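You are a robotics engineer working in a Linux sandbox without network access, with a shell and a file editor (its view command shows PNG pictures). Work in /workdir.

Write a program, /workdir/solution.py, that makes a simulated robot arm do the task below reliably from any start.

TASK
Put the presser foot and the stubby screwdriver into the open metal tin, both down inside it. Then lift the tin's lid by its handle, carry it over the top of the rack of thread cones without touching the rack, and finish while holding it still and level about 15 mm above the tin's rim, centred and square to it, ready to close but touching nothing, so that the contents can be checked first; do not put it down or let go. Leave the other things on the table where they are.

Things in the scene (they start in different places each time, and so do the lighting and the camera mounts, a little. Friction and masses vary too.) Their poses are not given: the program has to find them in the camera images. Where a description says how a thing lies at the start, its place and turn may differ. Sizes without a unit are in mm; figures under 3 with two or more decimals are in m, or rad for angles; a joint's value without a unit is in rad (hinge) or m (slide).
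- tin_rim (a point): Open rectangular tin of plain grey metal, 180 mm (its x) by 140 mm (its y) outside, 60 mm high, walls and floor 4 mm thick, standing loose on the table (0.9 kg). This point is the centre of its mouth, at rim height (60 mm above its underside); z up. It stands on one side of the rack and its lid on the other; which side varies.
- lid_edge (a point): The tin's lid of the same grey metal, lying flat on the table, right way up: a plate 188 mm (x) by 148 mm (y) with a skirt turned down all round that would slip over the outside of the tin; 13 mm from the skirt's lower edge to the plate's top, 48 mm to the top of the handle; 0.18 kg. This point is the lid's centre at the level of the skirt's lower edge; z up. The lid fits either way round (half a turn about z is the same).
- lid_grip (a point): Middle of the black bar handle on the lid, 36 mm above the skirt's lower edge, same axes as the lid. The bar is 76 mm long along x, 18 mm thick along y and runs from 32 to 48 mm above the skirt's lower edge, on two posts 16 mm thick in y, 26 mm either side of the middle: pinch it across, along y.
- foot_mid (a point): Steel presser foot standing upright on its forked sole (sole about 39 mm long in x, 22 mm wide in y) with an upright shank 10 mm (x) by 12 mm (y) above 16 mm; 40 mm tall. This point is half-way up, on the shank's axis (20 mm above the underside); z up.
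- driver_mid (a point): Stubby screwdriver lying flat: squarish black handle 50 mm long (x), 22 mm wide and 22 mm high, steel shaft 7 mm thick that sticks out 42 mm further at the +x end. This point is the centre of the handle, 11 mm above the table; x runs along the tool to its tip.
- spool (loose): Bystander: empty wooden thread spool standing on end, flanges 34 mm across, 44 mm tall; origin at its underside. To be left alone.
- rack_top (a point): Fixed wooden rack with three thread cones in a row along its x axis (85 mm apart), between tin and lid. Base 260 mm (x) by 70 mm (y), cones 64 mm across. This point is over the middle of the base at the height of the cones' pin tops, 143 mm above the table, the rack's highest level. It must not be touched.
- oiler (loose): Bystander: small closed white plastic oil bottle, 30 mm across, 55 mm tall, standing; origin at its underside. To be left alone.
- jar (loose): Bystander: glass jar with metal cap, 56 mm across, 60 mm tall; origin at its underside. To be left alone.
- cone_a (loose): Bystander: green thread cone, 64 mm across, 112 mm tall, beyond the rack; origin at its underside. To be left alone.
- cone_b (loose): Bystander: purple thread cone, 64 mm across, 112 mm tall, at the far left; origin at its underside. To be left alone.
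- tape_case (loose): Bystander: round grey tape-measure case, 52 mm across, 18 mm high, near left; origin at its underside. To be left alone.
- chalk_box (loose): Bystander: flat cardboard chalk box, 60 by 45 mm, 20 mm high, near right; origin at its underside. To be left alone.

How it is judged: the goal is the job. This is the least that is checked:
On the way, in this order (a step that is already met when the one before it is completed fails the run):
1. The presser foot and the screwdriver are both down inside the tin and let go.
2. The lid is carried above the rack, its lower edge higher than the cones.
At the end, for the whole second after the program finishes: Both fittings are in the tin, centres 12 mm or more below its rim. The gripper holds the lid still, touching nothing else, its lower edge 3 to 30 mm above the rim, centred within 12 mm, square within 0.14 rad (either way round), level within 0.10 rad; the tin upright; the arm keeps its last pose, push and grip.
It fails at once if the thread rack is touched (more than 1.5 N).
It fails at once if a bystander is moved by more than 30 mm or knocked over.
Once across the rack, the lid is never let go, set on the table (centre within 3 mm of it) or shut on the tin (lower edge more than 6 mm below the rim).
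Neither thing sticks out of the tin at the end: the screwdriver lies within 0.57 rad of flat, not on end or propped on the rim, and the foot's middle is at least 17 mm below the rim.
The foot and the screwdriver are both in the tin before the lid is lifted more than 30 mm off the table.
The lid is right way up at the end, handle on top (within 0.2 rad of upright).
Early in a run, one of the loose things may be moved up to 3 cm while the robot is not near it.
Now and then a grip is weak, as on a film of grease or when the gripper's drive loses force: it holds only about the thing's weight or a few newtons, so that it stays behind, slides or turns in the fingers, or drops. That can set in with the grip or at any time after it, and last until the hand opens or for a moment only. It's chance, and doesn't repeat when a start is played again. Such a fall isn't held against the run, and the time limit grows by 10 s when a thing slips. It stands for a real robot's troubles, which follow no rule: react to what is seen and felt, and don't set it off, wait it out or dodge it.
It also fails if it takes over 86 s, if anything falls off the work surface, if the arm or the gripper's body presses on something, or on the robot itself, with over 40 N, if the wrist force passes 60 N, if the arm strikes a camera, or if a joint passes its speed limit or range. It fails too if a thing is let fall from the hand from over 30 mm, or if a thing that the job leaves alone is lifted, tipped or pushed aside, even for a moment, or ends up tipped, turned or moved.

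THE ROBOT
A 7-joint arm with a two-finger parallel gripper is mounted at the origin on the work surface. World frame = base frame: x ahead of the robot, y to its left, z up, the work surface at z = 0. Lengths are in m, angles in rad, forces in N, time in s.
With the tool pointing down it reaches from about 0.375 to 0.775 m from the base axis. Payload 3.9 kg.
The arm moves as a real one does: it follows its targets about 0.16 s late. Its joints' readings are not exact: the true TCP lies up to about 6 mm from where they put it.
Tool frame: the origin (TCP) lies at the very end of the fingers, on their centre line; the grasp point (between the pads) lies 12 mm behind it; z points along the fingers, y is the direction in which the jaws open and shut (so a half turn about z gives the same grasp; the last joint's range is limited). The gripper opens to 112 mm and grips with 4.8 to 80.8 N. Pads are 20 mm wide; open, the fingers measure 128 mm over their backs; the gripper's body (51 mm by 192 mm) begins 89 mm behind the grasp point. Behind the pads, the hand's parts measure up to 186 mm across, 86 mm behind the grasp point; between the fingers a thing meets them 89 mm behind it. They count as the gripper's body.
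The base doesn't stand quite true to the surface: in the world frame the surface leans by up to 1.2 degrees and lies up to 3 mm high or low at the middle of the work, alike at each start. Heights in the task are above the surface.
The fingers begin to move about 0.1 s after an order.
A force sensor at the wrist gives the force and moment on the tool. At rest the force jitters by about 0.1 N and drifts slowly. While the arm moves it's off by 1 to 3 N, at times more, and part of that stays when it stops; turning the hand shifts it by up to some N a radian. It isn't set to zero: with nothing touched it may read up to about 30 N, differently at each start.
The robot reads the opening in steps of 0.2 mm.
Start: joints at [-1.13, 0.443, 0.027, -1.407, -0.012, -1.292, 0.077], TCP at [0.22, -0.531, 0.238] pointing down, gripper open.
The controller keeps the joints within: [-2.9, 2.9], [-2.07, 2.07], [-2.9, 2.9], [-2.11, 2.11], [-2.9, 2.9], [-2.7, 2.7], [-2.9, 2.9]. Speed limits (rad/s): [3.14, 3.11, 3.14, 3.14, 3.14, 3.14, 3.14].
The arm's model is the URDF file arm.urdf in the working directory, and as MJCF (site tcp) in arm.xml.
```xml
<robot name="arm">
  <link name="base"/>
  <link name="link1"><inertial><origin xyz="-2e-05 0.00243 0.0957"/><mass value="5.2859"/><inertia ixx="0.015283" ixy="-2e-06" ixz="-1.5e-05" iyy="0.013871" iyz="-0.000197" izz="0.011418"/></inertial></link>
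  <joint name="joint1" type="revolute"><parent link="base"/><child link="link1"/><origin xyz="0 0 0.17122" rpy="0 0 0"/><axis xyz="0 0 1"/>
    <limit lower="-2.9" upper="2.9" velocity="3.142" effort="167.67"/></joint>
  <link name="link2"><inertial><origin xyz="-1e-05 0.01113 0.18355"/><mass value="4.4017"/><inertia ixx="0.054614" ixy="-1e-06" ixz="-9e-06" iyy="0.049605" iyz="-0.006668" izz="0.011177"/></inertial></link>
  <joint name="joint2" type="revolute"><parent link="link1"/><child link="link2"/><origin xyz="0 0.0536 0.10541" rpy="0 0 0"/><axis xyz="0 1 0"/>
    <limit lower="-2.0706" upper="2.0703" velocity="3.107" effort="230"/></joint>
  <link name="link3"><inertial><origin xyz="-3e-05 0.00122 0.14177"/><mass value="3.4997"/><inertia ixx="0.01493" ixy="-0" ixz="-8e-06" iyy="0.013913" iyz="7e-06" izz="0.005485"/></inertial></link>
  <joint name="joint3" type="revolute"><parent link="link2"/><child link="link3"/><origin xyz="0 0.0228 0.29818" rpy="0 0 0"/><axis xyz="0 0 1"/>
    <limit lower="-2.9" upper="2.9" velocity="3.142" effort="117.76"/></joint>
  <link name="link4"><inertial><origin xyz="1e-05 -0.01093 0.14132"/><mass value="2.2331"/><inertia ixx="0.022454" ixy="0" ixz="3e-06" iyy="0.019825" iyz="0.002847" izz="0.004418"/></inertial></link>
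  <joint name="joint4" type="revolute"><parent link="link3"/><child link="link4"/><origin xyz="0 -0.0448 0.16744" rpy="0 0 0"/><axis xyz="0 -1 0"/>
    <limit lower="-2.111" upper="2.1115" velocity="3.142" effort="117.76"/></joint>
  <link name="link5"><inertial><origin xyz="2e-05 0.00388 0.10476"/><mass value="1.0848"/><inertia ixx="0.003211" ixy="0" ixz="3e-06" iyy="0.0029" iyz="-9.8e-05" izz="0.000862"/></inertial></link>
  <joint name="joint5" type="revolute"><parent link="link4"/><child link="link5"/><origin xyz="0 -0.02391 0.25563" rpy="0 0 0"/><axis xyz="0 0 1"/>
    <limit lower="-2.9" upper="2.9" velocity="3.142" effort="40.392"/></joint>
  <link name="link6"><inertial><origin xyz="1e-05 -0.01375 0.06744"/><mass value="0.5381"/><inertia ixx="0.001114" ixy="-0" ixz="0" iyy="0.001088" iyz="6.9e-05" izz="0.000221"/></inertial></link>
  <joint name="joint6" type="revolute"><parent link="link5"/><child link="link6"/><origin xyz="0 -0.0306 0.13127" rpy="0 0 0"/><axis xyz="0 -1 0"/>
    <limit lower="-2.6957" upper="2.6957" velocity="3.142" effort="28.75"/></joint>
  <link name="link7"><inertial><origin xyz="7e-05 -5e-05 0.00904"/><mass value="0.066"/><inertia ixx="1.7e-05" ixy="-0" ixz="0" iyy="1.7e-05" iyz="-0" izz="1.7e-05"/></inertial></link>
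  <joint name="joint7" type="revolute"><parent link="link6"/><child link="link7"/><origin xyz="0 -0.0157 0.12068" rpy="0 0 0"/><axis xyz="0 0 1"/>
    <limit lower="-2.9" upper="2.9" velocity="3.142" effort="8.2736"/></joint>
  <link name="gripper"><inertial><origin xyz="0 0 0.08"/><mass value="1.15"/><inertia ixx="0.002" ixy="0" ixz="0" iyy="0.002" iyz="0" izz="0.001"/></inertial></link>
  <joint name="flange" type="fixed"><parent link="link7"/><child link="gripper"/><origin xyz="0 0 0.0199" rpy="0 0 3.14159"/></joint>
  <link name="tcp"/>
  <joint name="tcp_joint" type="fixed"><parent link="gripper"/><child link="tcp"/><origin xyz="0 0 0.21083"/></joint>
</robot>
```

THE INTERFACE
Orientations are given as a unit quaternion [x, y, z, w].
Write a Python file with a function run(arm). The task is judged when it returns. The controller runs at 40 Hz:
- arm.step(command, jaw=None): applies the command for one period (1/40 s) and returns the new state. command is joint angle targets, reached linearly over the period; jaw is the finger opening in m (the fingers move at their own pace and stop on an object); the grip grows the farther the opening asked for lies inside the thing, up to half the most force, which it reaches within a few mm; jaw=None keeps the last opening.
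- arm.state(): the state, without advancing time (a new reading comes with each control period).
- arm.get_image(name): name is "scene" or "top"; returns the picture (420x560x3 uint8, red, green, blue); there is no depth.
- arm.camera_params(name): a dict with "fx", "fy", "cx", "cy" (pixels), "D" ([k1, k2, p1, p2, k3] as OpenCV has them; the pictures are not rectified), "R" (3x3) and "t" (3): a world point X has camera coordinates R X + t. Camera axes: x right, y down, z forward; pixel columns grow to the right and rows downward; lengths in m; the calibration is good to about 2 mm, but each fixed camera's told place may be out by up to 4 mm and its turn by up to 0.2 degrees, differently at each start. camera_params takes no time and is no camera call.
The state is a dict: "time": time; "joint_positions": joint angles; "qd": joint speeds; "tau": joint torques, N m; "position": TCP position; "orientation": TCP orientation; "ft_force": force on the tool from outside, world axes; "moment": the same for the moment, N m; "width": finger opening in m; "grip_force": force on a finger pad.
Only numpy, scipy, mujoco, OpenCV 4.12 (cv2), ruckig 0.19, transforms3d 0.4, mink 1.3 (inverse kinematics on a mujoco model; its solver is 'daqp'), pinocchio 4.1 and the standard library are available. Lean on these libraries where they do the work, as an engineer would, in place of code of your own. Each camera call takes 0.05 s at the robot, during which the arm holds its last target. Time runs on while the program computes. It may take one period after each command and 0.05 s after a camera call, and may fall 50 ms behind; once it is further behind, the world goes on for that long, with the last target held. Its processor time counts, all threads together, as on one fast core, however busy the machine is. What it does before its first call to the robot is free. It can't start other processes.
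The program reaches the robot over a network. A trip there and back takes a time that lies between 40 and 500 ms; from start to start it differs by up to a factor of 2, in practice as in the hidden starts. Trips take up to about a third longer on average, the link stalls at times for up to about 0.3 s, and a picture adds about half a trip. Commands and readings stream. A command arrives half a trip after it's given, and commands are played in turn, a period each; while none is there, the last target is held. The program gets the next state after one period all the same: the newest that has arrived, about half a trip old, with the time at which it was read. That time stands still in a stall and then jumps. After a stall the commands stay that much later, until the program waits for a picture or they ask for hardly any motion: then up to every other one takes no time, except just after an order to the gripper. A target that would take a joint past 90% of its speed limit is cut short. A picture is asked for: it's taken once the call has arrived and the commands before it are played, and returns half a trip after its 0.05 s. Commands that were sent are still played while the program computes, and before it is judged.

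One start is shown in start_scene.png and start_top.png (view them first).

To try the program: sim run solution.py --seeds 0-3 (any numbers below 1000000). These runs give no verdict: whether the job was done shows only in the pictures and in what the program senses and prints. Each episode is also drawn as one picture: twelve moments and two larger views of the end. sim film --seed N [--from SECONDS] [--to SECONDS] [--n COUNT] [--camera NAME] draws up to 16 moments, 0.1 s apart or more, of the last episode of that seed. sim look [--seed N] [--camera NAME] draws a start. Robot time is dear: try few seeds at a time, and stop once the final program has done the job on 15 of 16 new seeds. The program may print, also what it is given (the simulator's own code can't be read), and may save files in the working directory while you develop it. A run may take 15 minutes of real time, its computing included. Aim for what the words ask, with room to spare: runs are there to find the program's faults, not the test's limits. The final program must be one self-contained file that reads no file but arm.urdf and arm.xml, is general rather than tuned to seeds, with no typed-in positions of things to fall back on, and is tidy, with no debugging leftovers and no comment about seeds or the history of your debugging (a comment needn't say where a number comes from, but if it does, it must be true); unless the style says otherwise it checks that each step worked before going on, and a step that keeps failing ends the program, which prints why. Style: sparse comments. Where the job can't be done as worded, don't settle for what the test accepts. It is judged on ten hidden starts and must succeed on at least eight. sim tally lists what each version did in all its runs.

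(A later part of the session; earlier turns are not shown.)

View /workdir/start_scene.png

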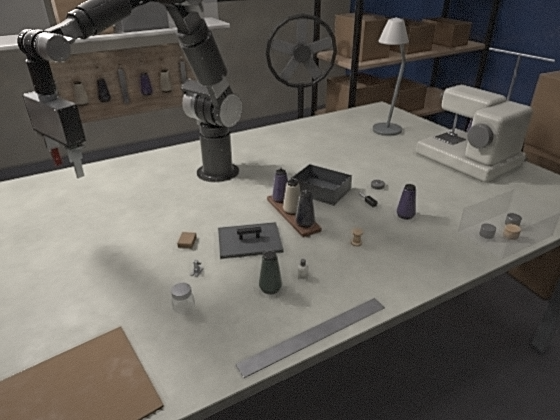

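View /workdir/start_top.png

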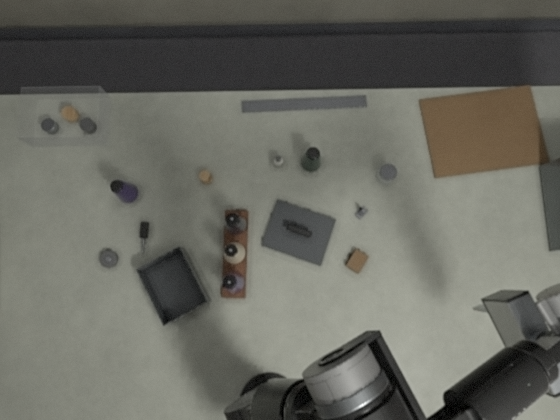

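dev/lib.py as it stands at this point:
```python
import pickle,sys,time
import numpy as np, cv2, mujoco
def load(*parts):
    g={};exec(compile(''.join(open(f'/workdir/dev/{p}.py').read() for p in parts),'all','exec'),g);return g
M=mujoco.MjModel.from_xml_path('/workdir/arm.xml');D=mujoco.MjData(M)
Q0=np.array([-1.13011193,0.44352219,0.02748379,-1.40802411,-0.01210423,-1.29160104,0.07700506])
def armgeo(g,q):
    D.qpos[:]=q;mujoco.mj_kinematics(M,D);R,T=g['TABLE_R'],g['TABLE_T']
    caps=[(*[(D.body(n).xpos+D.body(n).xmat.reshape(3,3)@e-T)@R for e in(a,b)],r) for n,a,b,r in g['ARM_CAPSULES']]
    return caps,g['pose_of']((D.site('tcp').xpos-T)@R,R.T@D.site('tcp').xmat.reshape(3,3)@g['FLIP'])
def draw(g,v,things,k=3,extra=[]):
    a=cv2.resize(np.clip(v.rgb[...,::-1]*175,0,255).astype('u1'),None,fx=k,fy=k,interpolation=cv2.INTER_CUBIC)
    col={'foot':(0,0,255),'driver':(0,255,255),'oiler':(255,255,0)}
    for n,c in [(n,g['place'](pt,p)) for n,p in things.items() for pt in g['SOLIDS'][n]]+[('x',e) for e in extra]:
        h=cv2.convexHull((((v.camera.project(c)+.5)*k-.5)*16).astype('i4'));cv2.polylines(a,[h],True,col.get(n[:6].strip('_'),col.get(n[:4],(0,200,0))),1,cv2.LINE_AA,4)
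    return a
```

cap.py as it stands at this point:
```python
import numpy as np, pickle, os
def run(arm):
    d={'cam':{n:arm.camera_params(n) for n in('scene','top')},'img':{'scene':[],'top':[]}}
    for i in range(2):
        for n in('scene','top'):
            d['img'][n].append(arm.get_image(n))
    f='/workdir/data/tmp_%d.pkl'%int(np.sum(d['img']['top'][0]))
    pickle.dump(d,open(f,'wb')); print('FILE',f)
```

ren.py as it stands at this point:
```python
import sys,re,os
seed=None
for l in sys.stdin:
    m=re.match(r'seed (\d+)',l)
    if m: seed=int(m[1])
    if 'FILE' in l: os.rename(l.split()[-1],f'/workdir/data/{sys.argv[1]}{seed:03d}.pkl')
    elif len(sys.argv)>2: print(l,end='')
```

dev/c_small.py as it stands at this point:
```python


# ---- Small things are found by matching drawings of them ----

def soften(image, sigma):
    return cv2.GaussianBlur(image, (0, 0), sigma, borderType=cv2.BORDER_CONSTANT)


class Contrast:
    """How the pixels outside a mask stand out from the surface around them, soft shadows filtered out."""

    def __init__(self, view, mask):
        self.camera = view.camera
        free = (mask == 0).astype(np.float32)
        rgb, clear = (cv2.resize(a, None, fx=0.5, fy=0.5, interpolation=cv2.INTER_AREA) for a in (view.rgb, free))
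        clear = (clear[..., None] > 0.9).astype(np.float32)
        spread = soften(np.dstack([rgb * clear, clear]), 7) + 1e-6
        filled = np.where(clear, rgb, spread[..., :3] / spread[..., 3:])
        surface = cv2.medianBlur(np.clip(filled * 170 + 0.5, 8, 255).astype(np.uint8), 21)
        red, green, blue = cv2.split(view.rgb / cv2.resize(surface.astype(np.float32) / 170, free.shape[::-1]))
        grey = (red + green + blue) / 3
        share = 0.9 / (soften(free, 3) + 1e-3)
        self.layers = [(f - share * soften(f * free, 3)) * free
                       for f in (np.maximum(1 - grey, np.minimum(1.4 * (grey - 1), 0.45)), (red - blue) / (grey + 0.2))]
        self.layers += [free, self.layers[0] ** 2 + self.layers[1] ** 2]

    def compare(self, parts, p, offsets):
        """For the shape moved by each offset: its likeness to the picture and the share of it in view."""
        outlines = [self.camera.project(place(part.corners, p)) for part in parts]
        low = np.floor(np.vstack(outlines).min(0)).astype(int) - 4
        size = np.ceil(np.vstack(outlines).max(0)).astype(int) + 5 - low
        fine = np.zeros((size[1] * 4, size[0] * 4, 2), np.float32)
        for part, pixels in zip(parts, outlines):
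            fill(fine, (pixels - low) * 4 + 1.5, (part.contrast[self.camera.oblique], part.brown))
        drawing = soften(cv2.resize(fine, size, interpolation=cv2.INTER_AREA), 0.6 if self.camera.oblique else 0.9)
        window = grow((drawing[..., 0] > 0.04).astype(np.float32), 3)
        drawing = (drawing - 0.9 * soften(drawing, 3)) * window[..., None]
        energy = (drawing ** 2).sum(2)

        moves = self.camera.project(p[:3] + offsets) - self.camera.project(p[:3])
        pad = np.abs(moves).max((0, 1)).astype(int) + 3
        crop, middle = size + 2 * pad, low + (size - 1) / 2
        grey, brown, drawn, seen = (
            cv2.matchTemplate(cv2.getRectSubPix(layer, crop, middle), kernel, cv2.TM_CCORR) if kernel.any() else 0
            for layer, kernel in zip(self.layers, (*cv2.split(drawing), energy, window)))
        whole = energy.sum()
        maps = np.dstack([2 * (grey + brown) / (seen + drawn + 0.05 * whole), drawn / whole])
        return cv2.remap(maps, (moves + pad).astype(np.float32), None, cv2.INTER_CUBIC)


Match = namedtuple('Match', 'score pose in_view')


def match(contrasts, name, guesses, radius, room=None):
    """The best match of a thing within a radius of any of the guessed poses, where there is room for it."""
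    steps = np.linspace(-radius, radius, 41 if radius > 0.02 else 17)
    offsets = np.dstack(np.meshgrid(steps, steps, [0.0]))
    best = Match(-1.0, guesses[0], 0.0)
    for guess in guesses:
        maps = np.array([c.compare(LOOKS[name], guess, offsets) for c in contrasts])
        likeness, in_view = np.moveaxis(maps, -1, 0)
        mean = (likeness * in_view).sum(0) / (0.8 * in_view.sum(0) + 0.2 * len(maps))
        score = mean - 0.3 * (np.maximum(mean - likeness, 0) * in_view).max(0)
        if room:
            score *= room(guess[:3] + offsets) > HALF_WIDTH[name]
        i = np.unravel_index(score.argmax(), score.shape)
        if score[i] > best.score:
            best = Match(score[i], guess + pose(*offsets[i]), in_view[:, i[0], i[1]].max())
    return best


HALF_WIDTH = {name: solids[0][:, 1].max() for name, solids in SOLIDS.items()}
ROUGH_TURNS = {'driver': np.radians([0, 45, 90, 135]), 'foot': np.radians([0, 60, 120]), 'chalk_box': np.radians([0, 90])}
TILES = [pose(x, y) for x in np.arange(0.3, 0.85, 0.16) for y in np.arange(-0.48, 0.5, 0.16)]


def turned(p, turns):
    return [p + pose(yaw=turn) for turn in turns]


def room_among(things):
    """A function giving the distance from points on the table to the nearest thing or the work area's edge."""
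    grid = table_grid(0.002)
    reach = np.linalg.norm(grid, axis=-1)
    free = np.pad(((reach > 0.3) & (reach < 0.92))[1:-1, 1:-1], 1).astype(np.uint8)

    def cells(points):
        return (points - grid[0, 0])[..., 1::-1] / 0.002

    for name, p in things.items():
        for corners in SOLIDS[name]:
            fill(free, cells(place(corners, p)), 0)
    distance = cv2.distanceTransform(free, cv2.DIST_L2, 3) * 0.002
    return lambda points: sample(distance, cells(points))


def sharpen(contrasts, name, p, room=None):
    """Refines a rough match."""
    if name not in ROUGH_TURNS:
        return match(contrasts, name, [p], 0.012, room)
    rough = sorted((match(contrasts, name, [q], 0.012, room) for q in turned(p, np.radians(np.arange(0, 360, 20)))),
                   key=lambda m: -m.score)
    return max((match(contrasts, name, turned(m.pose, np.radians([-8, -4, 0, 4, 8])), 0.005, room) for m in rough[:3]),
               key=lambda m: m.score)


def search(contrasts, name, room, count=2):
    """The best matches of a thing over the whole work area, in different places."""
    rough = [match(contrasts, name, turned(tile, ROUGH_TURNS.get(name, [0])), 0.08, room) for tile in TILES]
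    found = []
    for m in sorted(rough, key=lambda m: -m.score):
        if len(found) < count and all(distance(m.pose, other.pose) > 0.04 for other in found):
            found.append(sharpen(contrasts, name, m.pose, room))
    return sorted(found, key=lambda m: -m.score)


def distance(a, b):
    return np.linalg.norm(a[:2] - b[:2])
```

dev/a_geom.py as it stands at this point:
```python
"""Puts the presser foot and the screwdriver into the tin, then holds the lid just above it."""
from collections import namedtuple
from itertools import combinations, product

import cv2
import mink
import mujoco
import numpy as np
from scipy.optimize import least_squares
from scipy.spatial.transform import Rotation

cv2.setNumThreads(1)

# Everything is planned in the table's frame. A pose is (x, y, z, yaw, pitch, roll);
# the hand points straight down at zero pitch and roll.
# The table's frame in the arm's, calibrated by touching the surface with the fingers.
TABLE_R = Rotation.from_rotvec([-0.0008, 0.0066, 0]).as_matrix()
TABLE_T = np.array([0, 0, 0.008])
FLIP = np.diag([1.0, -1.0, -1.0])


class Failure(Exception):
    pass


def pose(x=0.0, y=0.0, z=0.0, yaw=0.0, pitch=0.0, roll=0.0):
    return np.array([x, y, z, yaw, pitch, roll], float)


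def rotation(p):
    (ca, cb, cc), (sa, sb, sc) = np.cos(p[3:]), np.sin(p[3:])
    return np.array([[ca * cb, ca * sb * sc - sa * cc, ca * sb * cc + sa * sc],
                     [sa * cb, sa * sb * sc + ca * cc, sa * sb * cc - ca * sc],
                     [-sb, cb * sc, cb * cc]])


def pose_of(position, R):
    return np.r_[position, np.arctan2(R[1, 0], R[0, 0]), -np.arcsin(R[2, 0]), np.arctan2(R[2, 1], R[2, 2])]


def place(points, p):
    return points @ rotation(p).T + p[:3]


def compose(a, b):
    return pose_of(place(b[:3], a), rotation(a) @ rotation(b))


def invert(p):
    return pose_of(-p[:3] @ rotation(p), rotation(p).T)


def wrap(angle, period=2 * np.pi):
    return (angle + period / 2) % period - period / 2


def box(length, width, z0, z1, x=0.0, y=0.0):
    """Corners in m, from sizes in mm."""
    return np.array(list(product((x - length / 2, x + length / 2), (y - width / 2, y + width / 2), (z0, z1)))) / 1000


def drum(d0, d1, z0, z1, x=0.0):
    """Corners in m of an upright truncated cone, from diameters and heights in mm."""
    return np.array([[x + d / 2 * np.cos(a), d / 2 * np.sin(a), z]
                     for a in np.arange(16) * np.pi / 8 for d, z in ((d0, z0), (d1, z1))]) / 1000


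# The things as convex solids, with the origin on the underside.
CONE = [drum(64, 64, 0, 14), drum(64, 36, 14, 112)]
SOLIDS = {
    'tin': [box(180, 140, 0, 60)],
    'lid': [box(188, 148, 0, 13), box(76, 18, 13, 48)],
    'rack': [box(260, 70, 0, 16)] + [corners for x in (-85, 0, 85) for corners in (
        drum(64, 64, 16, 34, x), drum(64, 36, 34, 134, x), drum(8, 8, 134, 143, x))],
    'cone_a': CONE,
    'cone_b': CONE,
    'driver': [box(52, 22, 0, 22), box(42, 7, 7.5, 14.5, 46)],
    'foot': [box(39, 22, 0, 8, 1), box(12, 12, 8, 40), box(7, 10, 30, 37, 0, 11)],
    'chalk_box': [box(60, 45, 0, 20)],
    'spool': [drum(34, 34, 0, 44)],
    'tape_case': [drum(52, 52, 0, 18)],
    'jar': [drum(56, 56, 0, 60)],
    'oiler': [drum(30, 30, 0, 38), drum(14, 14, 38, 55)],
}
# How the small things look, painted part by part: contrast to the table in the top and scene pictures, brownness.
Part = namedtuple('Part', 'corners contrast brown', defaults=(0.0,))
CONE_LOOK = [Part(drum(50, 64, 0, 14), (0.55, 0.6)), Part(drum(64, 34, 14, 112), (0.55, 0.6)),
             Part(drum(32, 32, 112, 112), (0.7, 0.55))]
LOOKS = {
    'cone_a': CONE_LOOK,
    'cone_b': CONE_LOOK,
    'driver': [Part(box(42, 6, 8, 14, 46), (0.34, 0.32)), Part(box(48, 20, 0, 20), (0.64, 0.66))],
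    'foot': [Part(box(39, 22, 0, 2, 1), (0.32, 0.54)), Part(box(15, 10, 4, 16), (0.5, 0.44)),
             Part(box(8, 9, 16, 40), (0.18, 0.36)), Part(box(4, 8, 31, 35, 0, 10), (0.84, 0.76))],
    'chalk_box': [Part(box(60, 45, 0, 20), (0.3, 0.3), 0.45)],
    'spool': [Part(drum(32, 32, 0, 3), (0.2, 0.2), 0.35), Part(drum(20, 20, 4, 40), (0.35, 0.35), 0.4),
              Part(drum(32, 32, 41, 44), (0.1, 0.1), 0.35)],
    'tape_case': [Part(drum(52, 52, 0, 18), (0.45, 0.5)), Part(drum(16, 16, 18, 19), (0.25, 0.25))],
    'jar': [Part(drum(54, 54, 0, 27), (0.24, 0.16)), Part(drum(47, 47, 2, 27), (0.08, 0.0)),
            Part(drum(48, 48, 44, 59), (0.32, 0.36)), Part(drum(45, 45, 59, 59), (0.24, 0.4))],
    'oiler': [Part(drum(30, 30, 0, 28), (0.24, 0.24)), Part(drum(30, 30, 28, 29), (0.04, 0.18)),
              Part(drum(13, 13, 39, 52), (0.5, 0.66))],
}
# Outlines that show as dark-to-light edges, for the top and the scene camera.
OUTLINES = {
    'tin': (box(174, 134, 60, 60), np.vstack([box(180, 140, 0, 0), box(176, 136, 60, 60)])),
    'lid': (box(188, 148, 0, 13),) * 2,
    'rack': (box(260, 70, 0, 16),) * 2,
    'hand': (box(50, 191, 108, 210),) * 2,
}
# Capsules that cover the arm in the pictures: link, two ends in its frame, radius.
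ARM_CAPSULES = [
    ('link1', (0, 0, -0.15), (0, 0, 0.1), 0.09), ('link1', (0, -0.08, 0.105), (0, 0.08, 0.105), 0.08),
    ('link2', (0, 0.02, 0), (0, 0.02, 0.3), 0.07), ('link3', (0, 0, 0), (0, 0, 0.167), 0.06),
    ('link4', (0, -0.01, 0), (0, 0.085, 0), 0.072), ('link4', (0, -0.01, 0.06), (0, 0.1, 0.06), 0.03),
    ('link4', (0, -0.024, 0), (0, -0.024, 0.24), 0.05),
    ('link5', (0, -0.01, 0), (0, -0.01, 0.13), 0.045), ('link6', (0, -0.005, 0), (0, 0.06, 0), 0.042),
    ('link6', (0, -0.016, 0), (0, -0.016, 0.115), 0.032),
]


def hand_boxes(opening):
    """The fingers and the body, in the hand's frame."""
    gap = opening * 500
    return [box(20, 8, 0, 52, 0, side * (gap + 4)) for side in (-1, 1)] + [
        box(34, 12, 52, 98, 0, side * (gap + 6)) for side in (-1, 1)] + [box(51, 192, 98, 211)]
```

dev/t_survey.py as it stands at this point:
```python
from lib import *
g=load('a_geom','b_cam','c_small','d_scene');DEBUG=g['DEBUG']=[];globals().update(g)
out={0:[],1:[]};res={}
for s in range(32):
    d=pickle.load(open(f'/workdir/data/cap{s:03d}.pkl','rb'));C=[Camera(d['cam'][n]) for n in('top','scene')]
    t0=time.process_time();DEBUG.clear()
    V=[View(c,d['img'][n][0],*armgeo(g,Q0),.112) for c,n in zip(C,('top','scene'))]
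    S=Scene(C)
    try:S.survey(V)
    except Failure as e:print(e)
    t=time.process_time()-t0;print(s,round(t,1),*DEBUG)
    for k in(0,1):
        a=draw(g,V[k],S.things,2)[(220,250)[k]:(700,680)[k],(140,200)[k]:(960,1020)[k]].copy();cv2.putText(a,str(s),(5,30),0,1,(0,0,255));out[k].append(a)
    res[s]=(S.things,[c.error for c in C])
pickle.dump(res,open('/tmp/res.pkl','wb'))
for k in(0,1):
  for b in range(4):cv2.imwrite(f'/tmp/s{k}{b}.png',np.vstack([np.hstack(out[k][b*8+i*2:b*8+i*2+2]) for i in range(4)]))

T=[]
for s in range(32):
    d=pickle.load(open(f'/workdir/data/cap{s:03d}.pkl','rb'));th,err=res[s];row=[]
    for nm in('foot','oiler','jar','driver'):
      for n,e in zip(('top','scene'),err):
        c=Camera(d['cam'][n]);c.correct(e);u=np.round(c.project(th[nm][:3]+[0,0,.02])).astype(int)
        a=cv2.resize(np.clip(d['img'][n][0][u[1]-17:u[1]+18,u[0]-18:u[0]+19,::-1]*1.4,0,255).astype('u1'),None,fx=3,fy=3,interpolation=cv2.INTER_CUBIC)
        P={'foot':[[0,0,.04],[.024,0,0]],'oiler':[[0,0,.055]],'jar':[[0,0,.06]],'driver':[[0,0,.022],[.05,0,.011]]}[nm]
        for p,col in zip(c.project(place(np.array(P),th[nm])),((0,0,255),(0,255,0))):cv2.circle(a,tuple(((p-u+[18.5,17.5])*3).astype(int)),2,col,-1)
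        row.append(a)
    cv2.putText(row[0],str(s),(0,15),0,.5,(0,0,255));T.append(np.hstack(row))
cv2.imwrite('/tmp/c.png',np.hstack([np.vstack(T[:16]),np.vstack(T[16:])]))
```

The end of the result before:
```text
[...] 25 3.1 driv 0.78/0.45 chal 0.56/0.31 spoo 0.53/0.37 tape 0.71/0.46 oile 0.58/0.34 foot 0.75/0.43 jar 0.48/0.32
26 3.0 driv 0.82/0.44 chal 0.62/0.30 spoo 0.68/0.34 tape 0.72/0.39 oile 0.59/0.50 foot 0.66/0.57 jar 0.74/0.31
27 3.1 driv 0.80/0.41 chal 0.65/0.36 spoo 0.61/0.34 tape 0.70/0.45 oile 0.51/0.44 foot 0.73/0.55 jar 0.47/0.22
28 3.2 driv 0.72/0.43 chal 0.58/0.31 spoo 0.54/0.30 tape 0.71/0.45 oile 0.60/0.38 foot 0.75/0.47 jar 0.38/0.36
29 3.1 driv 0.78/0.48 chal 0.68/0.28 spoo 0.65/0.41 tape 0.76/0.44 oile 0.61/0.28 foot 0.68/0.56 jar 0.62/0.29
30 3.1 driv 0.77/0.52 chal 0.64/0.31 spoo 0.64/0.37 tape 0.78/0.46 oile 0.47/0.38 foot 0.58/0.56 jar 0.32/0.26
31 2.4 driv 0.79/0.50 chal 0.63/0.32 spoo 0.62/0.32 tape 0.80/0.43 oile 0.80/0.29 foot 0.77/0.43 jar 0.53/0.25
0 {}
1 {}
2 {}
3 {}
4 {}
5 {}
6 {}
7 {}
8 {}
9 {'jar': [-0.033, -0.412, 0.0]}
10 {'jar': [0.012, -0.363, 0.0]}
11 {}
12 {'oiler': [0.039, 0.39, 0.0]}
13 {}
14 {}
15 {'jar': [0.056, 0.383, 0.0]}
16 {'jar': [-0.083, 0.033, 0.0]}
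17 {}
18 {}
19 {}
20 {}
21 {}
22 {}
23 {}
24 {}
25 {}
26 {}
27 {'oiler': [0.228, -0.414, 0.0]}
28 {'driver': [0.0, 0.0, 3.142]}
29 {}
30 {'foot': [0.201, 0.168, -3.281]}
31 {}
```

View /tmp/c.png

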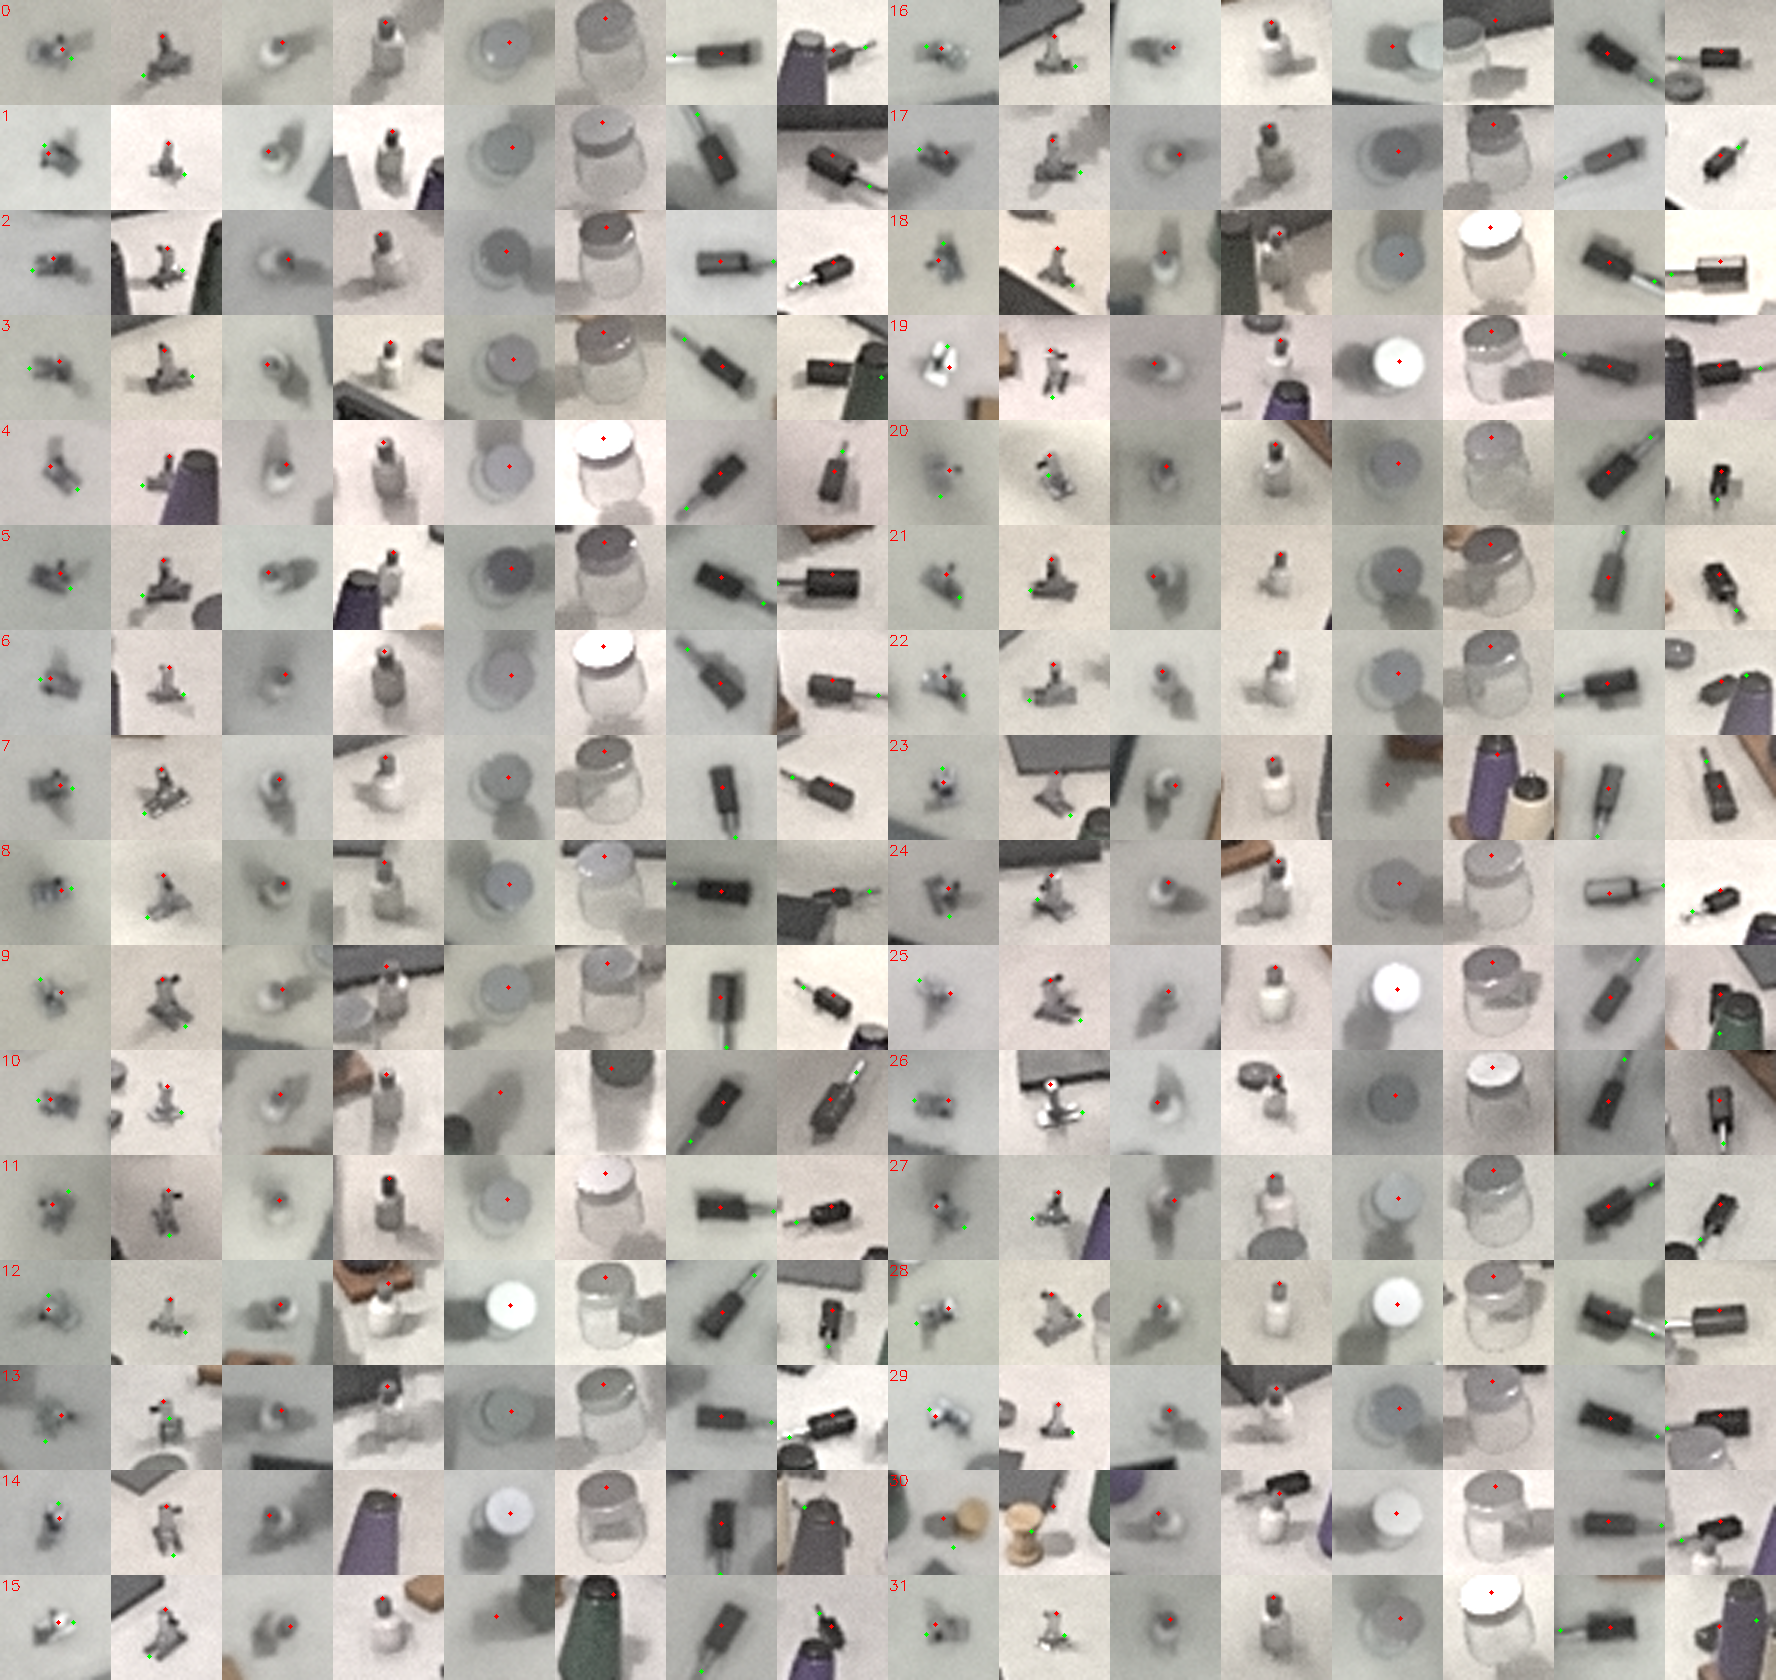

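```bash
cd /workdir/dev; python - <<'E'
from lib import *
g=load('a_geom','b_cam','c_small','d_scene');globals().update(g)
res=pickle.load(open('/tmp/res_prev.pkl','rb'))
for n in('foot','driver','oiler','jar','spool','cone_a','tape_case'):
    print(n,sorted(int(1000*room_among(without(t,n,'jar','oiler'))(t[n][None,None,:3])[0,0]) for t,_ in res.values()))
for n in('foot','driver','tin','lid','rack'):
    P=np.array([t[n] for t,_ in res.values()]);print(n,P[:,:2].min(0).round(2),P[:,:2].max(0).round(2),np.sort(np.hypot(P[:,0],P[:,1]))[[0,1,-2,-1]].round(3))
E
cd /workdir; sed -i 's/range(2)/range(1)/' cap.py; sim run cap.py --seeds 32-63 | python ren.py cap
```

```text
foot [42, 46, 46, 50, 51, 52, 52, 54, 64, 65, 69, 70, 74, 76, 76, 81, 84, 84, 87, 88, 90, 97, 98, 101, 103, 109, 109, 111, 116, 133, 135, 142]
driver [47, 47, 49, 52, 58, 61, 61, 63, 64, 66, 68, 69, 70, 70, 70, 74, 75, 80, 81, 83, 85, 86, 91, 95, 95, 96, 101, 108, 110, 110, 128, 166]
oiler [32, 40, 43, 43, 43, 44, 44, 44, 45, 46, 46, 53, 56, 57, 58, 59, 59, 62, 67, 77, 78, 84, 86, 87, 87, 92, 92, 99, 110, 122, 128, 137]
jar [22, 29, 64, 67, 68, 69, 73, 73, 78, 80, 81, 90, 94, 95, 97, 100, 105, 112, 120, 126, 126, 127, 130, 134, 136, 137, 141, 146, 150, 153, 161, 161]
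spool [45, 48, 48, 48, 49, 49, 50, 51, 53, 53, 54, 66, 68, 70, 70, 73, 82, 85, 85, 87, 90, 100, 102, 102, 113, 114, 122, 125, 126, 133, 134, 136]
cone_a [59, 62, 64, 68, 69, 71, 77, 79, 82, 86, 88, 90, 93, 94, 96, 99, 99, 101, 110, 110, 112, 113, 116, 116, 123, 134, 136, 140, 151, 153, 155, 177]
tape_case [52, 56, 58, 64, 65, 66, 70, 74, 74, 74, 75, 75, 76, 76, 77, 77, 82, 84, 84, 86, 93, 103, 104, 113, 114, 116, 119, 120, 135, 143, 144, 148]
foot [ 0.38 -0.51] [0.68 0.48] [0.528 0.587 0.712 0.718]
driver [ 0.38 -0.47] [0.68 0.49] [0.427 0.489 0.698 0.712]
tin [ 0.35 -0.29] [0.59 0.3 ] [0.43  0.43  0.619 0.624]
lid [ 0.33 -0.31] [0.6  0.31] [0.426 0.434 0.578 0.639]
rack [ 0.43 -0.11] [0.61 0.12] [0.432 0.435 0.606 0.616]
```

```bash
cd /workdir/dev; python - <<'E'
s=open('c_small.py').read()
s=s.replace("maps = np.dstack([2 * (grey + brown) / (seen + drawn + 0.05 * whole), drawn / whole])","maps = np.dstack([2 * (grey + brown), seen + drawn + 0.05 * whole, drawn / whole])")
s=s.replace("its likeness to the picture and the share of it in view","overlap with the picture, their total energy, share in view")
a=s.index("        maps = np.array([c.compare");b=s.index("        i = np.unravel_index(score")
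s=s[:a]+"""        overlap, energy, in_view = np.moveaxis([c.compare(LOOKS[name], guess, offsets) for c in contrasts], -1, 0)
        trust = in_view * np.array([1 + c.camera.oblique * (name == 'foot') for c in contrasts])[:, None, None]
        score = (overlap / energy * trust).sum(0) / (0.8 * trust.sum(0) + 0.2 * (len(contrasts) + (name == 'foot')))
        if room:
            gap = room(guess[:3] + offsets) - HALF_WIDTH[name]
            score *= np.interp(gap, [-0.002, 0, 0.025], [0, 0.7, 1])
"""+s[b:]
open('c_small.py','w').write(s)
s=open('a_geom.py').read()
s=s.replace("    'tin': [box(180, 140, 0, 60)],","""    'tin': [box(180, 140, 0, 4)] + [corners for side in (-1, 1) for corners in (
        box(4, 140, 0, 60, side * 88), box(180, 4, 0, 60, 0, side * 68))],""")
open('a_geom.py','w').write(s)
s=open('t_survey.py').read().replace("for s in range(32):","for s in range(A,A+32):").replace("out={0","A=int(sys.argv[1])\nout={0").replace("'/tmp/res.pkl'","f'/tmp/res{A}.pkl'").replace("'/tmp/c.png'","f'/tmp/c{A}.png'").replace("/tmp/s{k}{b}","/tmp/s{A}_{k}{b}")
open('t_survey.py','w').write(s)
E
export OMP_NUM_THREADS=1; python t_survey.py 0 > /tmp/o0 & python t_survey.py 32 > /tmp/o32; wait; cat /tmp/o0 /tmp/o32 | sed 's/chal.*oile/oile/'
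```

View /tmp/c32.png

```text
0 3.0 cone 0.73/0.63 cone 0.63/0.73 driv 0.79/0.50 oile 0.62/0.41 foot 0.85/0.44 jar 0.69/0.30
1 3.2 cone 0.77/0.69 cone 0.69/0.77 driv 0.81/0.53 oile 0.72/0.34 foot 0.84/0.52 jar 0.58/0.27
2 3.0 cone 0.78/0.64 cone 0.64/0.78 driv 0.83/0.52 oile 0.69/0.35 foot 0.75/0.50 jar 0.70/0.27
3 2.9 cone 0.76/0.64 cone 0.64/0.76 driv 0.84/0.49 oile 0.69/0.28 foot 0.86/0.55 jar 0.51/0.30
4 3.1 cone 0.78/0.73 cone 0.73/0.78 driv 0.90/0.52 oile 0.68/0.43 foot 0.84/0.42 jar 0.67/0.20
5 3.1 cone 0.74/0.72 cone 0.72/0.74 driv 0.82/0.49 oile 0.72/0.38 foot 0.88/0.51 jar 0.75/0.31
6 2.9 cone 0.75/0.71 cone 0.71/0.75 driv 0.80/0.54 oile 0.65/0.37 foot 0.85/0.48 jar 0.66/0.21
7 3.0 cone 0.76/0.75 cone 0.75/0.76 driv 0.87/0.49 oile 0.67/0.41 foot 0.76/0.49 jar 0.74/0.32
8 2.9 cone 0.83/0.77 cone 0.77/0.83 driv 0.82/0.49 oile 0.77/0.41 foot 0.82/0.47 jar 0.56/0.24
9 2.9 cone 0.79/0.61 cone 0.61/0.79 driv 0.83/0.51 oile 0.44/0.35 foot 0.87/0.50 jar 0.39/0.27
10 3.1 cone 0.82/0.69 cone 0.69/0.82 driv 0.87/0.46 oile 0.64/0.37 foot 0.75/0.52 jar 0.36/0.34
11 2.9 cone 0.82/0.81 cone 0.81/0.82 driv 0.85/0.49 oile 0.76/0.35 foot 0.84/0.49 jar 0.48/0.29
12 3.1 cone 0.64/0.56 cone 0.56/0.64 driv 0.82/0.51 oile 0.46/0.36 foot 0.79/0.49 jar 0.49/0.28
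13 2.4 cone 0.77/0.75 cone 0.75/0.77 driv 0.85/0.52 oile 0.44/0.41 foot 0.76/0.49 jar 0.33/0.22
14 2.8 cone 0.83/0.81 cone 0.81/0.83 driv 0.73/0.48 oile 0.46/0.39 foot 0.79/0.43 jar 0.49/0.30
15 2.3 cone 0.74/0.73 cone 0.73/0.74 driv 0.84/0.46 oile 0.74/0.40 foot 0.77/0.52 jar 0.38/0.28
16 2.9 cone 0.81/0.65 cone 0.65/0.81 driv 0.87/0.48 oile 0.63/0.47 foot 0.81/0.57 jar 0.35/0.26
17 2.4 cone 0.79/0.58 cone 0.58/0.79 driv 0.87/0.49 oile 0.75/0.31 foot 0.83/0.46 jar 0.73/0.28
18 2.6 cone 0.78/0.54 cone 0.54/0.78 driv 0.71/0.60 oile 0.42/0.43 foot 0.87/0.37 jar 0.70/0.27
19 2.1 cone 0.73/0.72 cone 0.72/0.73 driv 0.75/0.54 oile 0.66/0.31 foot 0.71/0.43 jar 0.54/0.30
20 2.0 cone 0.81/0.69 cone 0.69/0.81 driv 0.85/0.53 oile 0.79/0.25 foot 0.75/0.46 jar 0.65/0.30
21 2.1 cone 0.78/0.70 cone 0.70/0.78 driv 0.83/0.48 oile 0.76/0.37 foot 0.87/0.54 jar 0.70/0.29
22 3.0 cone 0.73/0.73 cone 0.73/0.73 driv 0.79/0.44 oile 0.74/0.34 foot 0.83/0.54 jar 0.67/0.35
23 3.1 cone 0.78/0.75 cone 0.75/0.78 driv 0.85/0.45 oile 0.59/0.45 foot 0.76/0.43 jar 0.33/0.30
24 2.5 cone 0.74/0.68 cone 0.68/0.74 driv 0.68/0.49 oile 0.64/0.37 foot 0.75/0.48 jar 0.66/0.27
25 2.5 cone 0.76/0.69 cone 0.69/0.76 driv 0.78/0.46 oile 0.59/0.32 foot 0.80/0.46 jar 0.49/0.33
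26 3.2 cone 0.82/0.77 cone 0.77/0.82 driv 0.84/0.49 oile 0.59/0.40 foot 0.64/0.59 jar 0.74/0.27
27 3.2 cone 0.81/0.76 cone 0.76/0.81 driv 0.81/0.44 oile 0.51/0.38 foot 0.76/0.44 jar 0.51/0.21
28 2.7 cone 0.80/0.76 cone 0.76/0.80 driv 0.72/0.45 oile 0.61/0.31 foot 0.79/0.42 jar 0.40/0.30
29 2.1 cone 0.73/0.72 cone 0.72/0.73 driv 0.81/0.51 oile 0.62/0.29 foot 0.78/0.56 jar 0.63/0.28
30 2.4 cone 0.73/0.65 cone 0.65/0.73 driv 0.79/0.52 oile 0.48/0.39 foot 0.68/0.46 jar 0.36/0.22
31 2.1 cone 0.71/0.69 cone 0.69/0.71 driv 0.79/0.51 oile 0.81/0.31 foot 0.77/0.42 jar 0.59/0.25
32 2.9 cone 0.74/0.62 cone 0.62/0.74 driv 0.84/0.48 oile 0.68/0.31 foot 0.66/0.48 jar 0.75/0.32
33 2.7 cone 0.66/0.58 cone 0.58/0.66 driv 0.85/0.49 oile 0.66/0.39 foot 0.68/0.43 jar 0.52/0.28
34 2.9 cone 0.76/0.74 cone 0.74/0.76 driv 0.88/0.45 oile 0.70/0.37 foot 0.80/0.46 jar 0.48/0.29
35 3.0 cone 0.69/0.64 cone 0.64/0.69 driv 0.80/0.53 oile 0.76/0.42 foot 0.83/0.40 jar 0.75/0.27
36 2.9 cone 0.75/0.58 cone 0.58/0.75 driv 0.85/0.46 oile 0.72/0.45 foot 0.82/0.45 jar 0.61/0.27
37 3.1 cone 0.80/0.77 cone 0.77/0.80 driv 0.85/0.49 oile 0.38/0.31 foot 0.77/0.45 jar 0.77/0.27
38 3.1 cone 0.61/0.57 cone 0.57/0.61 driv 0.82/0.52 oile 0.67/0.41 foot 0.79/0.44 jar 0.48/0.28
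39 3.1 cone 0.77/0.63 cone 0.63/0.77 driv 0.86/0.45 oile 0.72/0.32 foot 0.82/0.42 jar 0.48/0.24
40 3.1 cone 0.72/0.68 cone 0.68/0.72 driv 0.81/0.46 oile 0.70/0.46 foot 0.48/0.54 jar 0.74/0.26
41 3.0 cone 0.82/0.72 cone 0.72/0.82 driv 0.75/0.43 oile 0.65/0.41 foot 0.65/0.38 jar 0.40/0.25
42 3.0 cone 0.77/0.75 cone 0.75/0.77 driv 0.76/0.48 oile 0.66/0.35 foot 0.74/0.40 jar 0.44/0.34
43 3.1 cone 0.84/0.74 cone 0.74/0.84 driv 0.78/0.49 oile 0.69/0.34 foot 0.79/0.55 jar 0.63/0.33
44 3.0 cone 0.71/0.69 cone 0.69/0.71 driv 0.73/0.51 oile 0.57/0.34 foot 0.83/0.49 jar 0.70/0.29
45 3.2 cone 0.79/0.71 cone 0.71/0.79 driv 0.66/0.51 oile 0.73/0.37 foot 0.65/0.44 jar 0.63/0.25
46 3.3 cone 0.74/0.60 cone 0.60/0.74 driv 0.63/0.52 oile 0.71/0.42 foot 0.75/0.49 jar 0.36/0.27
47 3.2 cone 0.82/0.78 cone 0.78/0.82 driv 0.84/0.49 oile 0.63/0.38 foot 0.82/0.56 jar 0.56/0.27
48 3.2 cone 0.72/0.66 cone 0.66/0.72 driv 0.71/0.41 oile 0.65/0.40 foot 0.75/0.45 jar 0.51/0.24
49 3.0 cone 0.76/0.71 cone 0.71/0.76 driv 0.80/0.50 oile 0.63/0.35 foot 0.87/0.51 jar 0.64/0.29
50 3.1 cone 0.71/0.61 cone 0.61/0.71 driv 0.85/0.50 oile 0.69/0.36 foot 0.79/0.53 jar 0.69/0.28
51 3.2 cone 0.71/0.69 cone 0.69/0.71 driv 0.74/0.51 oile 0.57/0.47 foot 0.77/0.48 jar 0.75/0.29
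52 3.2 cone 0.81/0.71 cone 0.71/0.81 driv 0.87/0.50 oile 0.57/0.40 foot 0.73/0.58 jar 0.51/0.29
53 3.0 cone 0.77/0.71 cone 0.71/0.77 driv 0.78/0.47 oile 0.57/0.34 foot 0.83/0.61 jar 0.39/0.24
54 3.2 cone 0.78/0.76 cone 0.76/0.78 driv 0.79/0.55 oile 0.68/0.33 foot 0.69/0.43 jar 0.55/0.33
55 2.5 cone 0.69/0.49 cone 0.49/0.69 driv 0.88/0.47 oile 0.62/0.42 foot 0.69/0.46 jar 0.73/0.37
56 2.2 cone 0.78/0.73 cone 0.73/0.78 driv 0.82/0.51 oile 0.67/0.34 foot 0.63/0.48 jar 0.55/0.32
57 2.6 cone 0.76/0.73 cone 0.73/0.76 driv 0.69/0.52 oile 0.66/0.42 foot 0.75/0.52 jar 0.68/0.32
58 2.9 cone 0.76/0.61 cone 0.61/0.76 driv 0.83/0.56 oile 0.48/0.27 foot 0.67/0.43 jar 0.55/0.21
59 2.7 cone 0.80/0.71 cone 0.71/0.80 driv 0.70/0.44 oile 0.42/0.33 foot 0.75/0.54 jar 0.78/0.27
60 2.8 cone 0.75/0.69 cone 0.69/0.75 driv 0.79/0.51 oile 0.59/0.35 foot 0.83/0.49 jar 0.45/0.29
61 3.1 cone 0.80/0.64 cone 0.64/0.80 driv 0.79/0.45 oile 0.74/0.31 foot 0.84/0.43 jar 0.42/0.25
62 3.1 cone 0.77/0.76 cone 0.76/0.77 driv 0.79/0.54 oile 0.63/0.35 foot 0.80/0.48 jar 0.37/0.31
63 3.2 cone 0.75/0.74 cone 0.74/0.75 driv 0.80/0.44 oile 0.65/0.29 foot 0.67/0.56 jar 0.67/0.28
```

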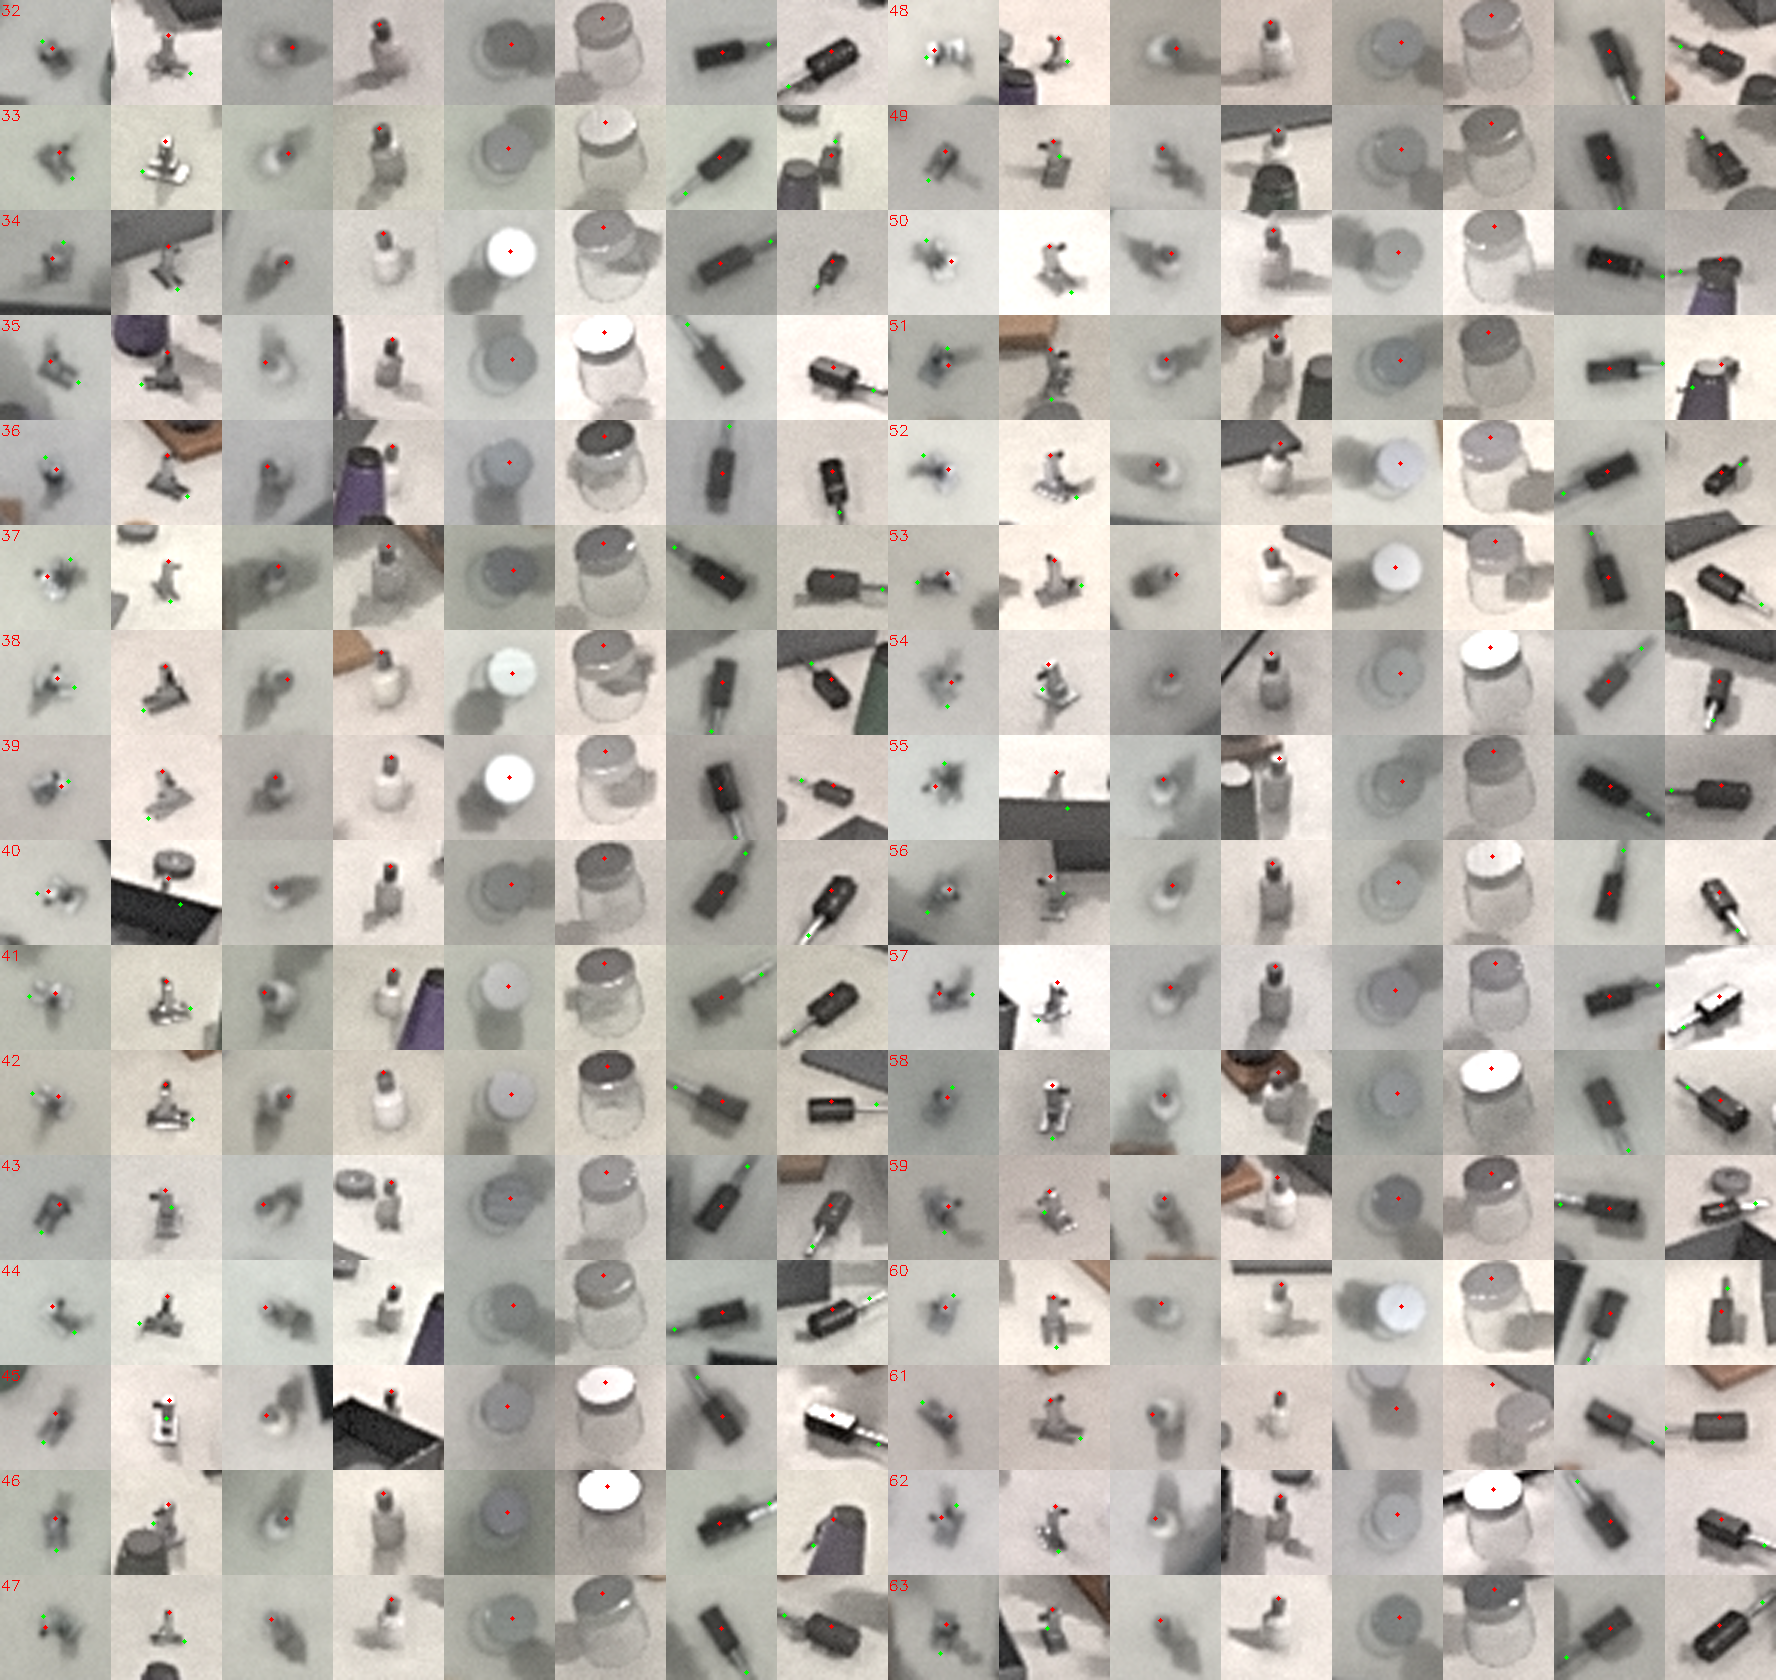

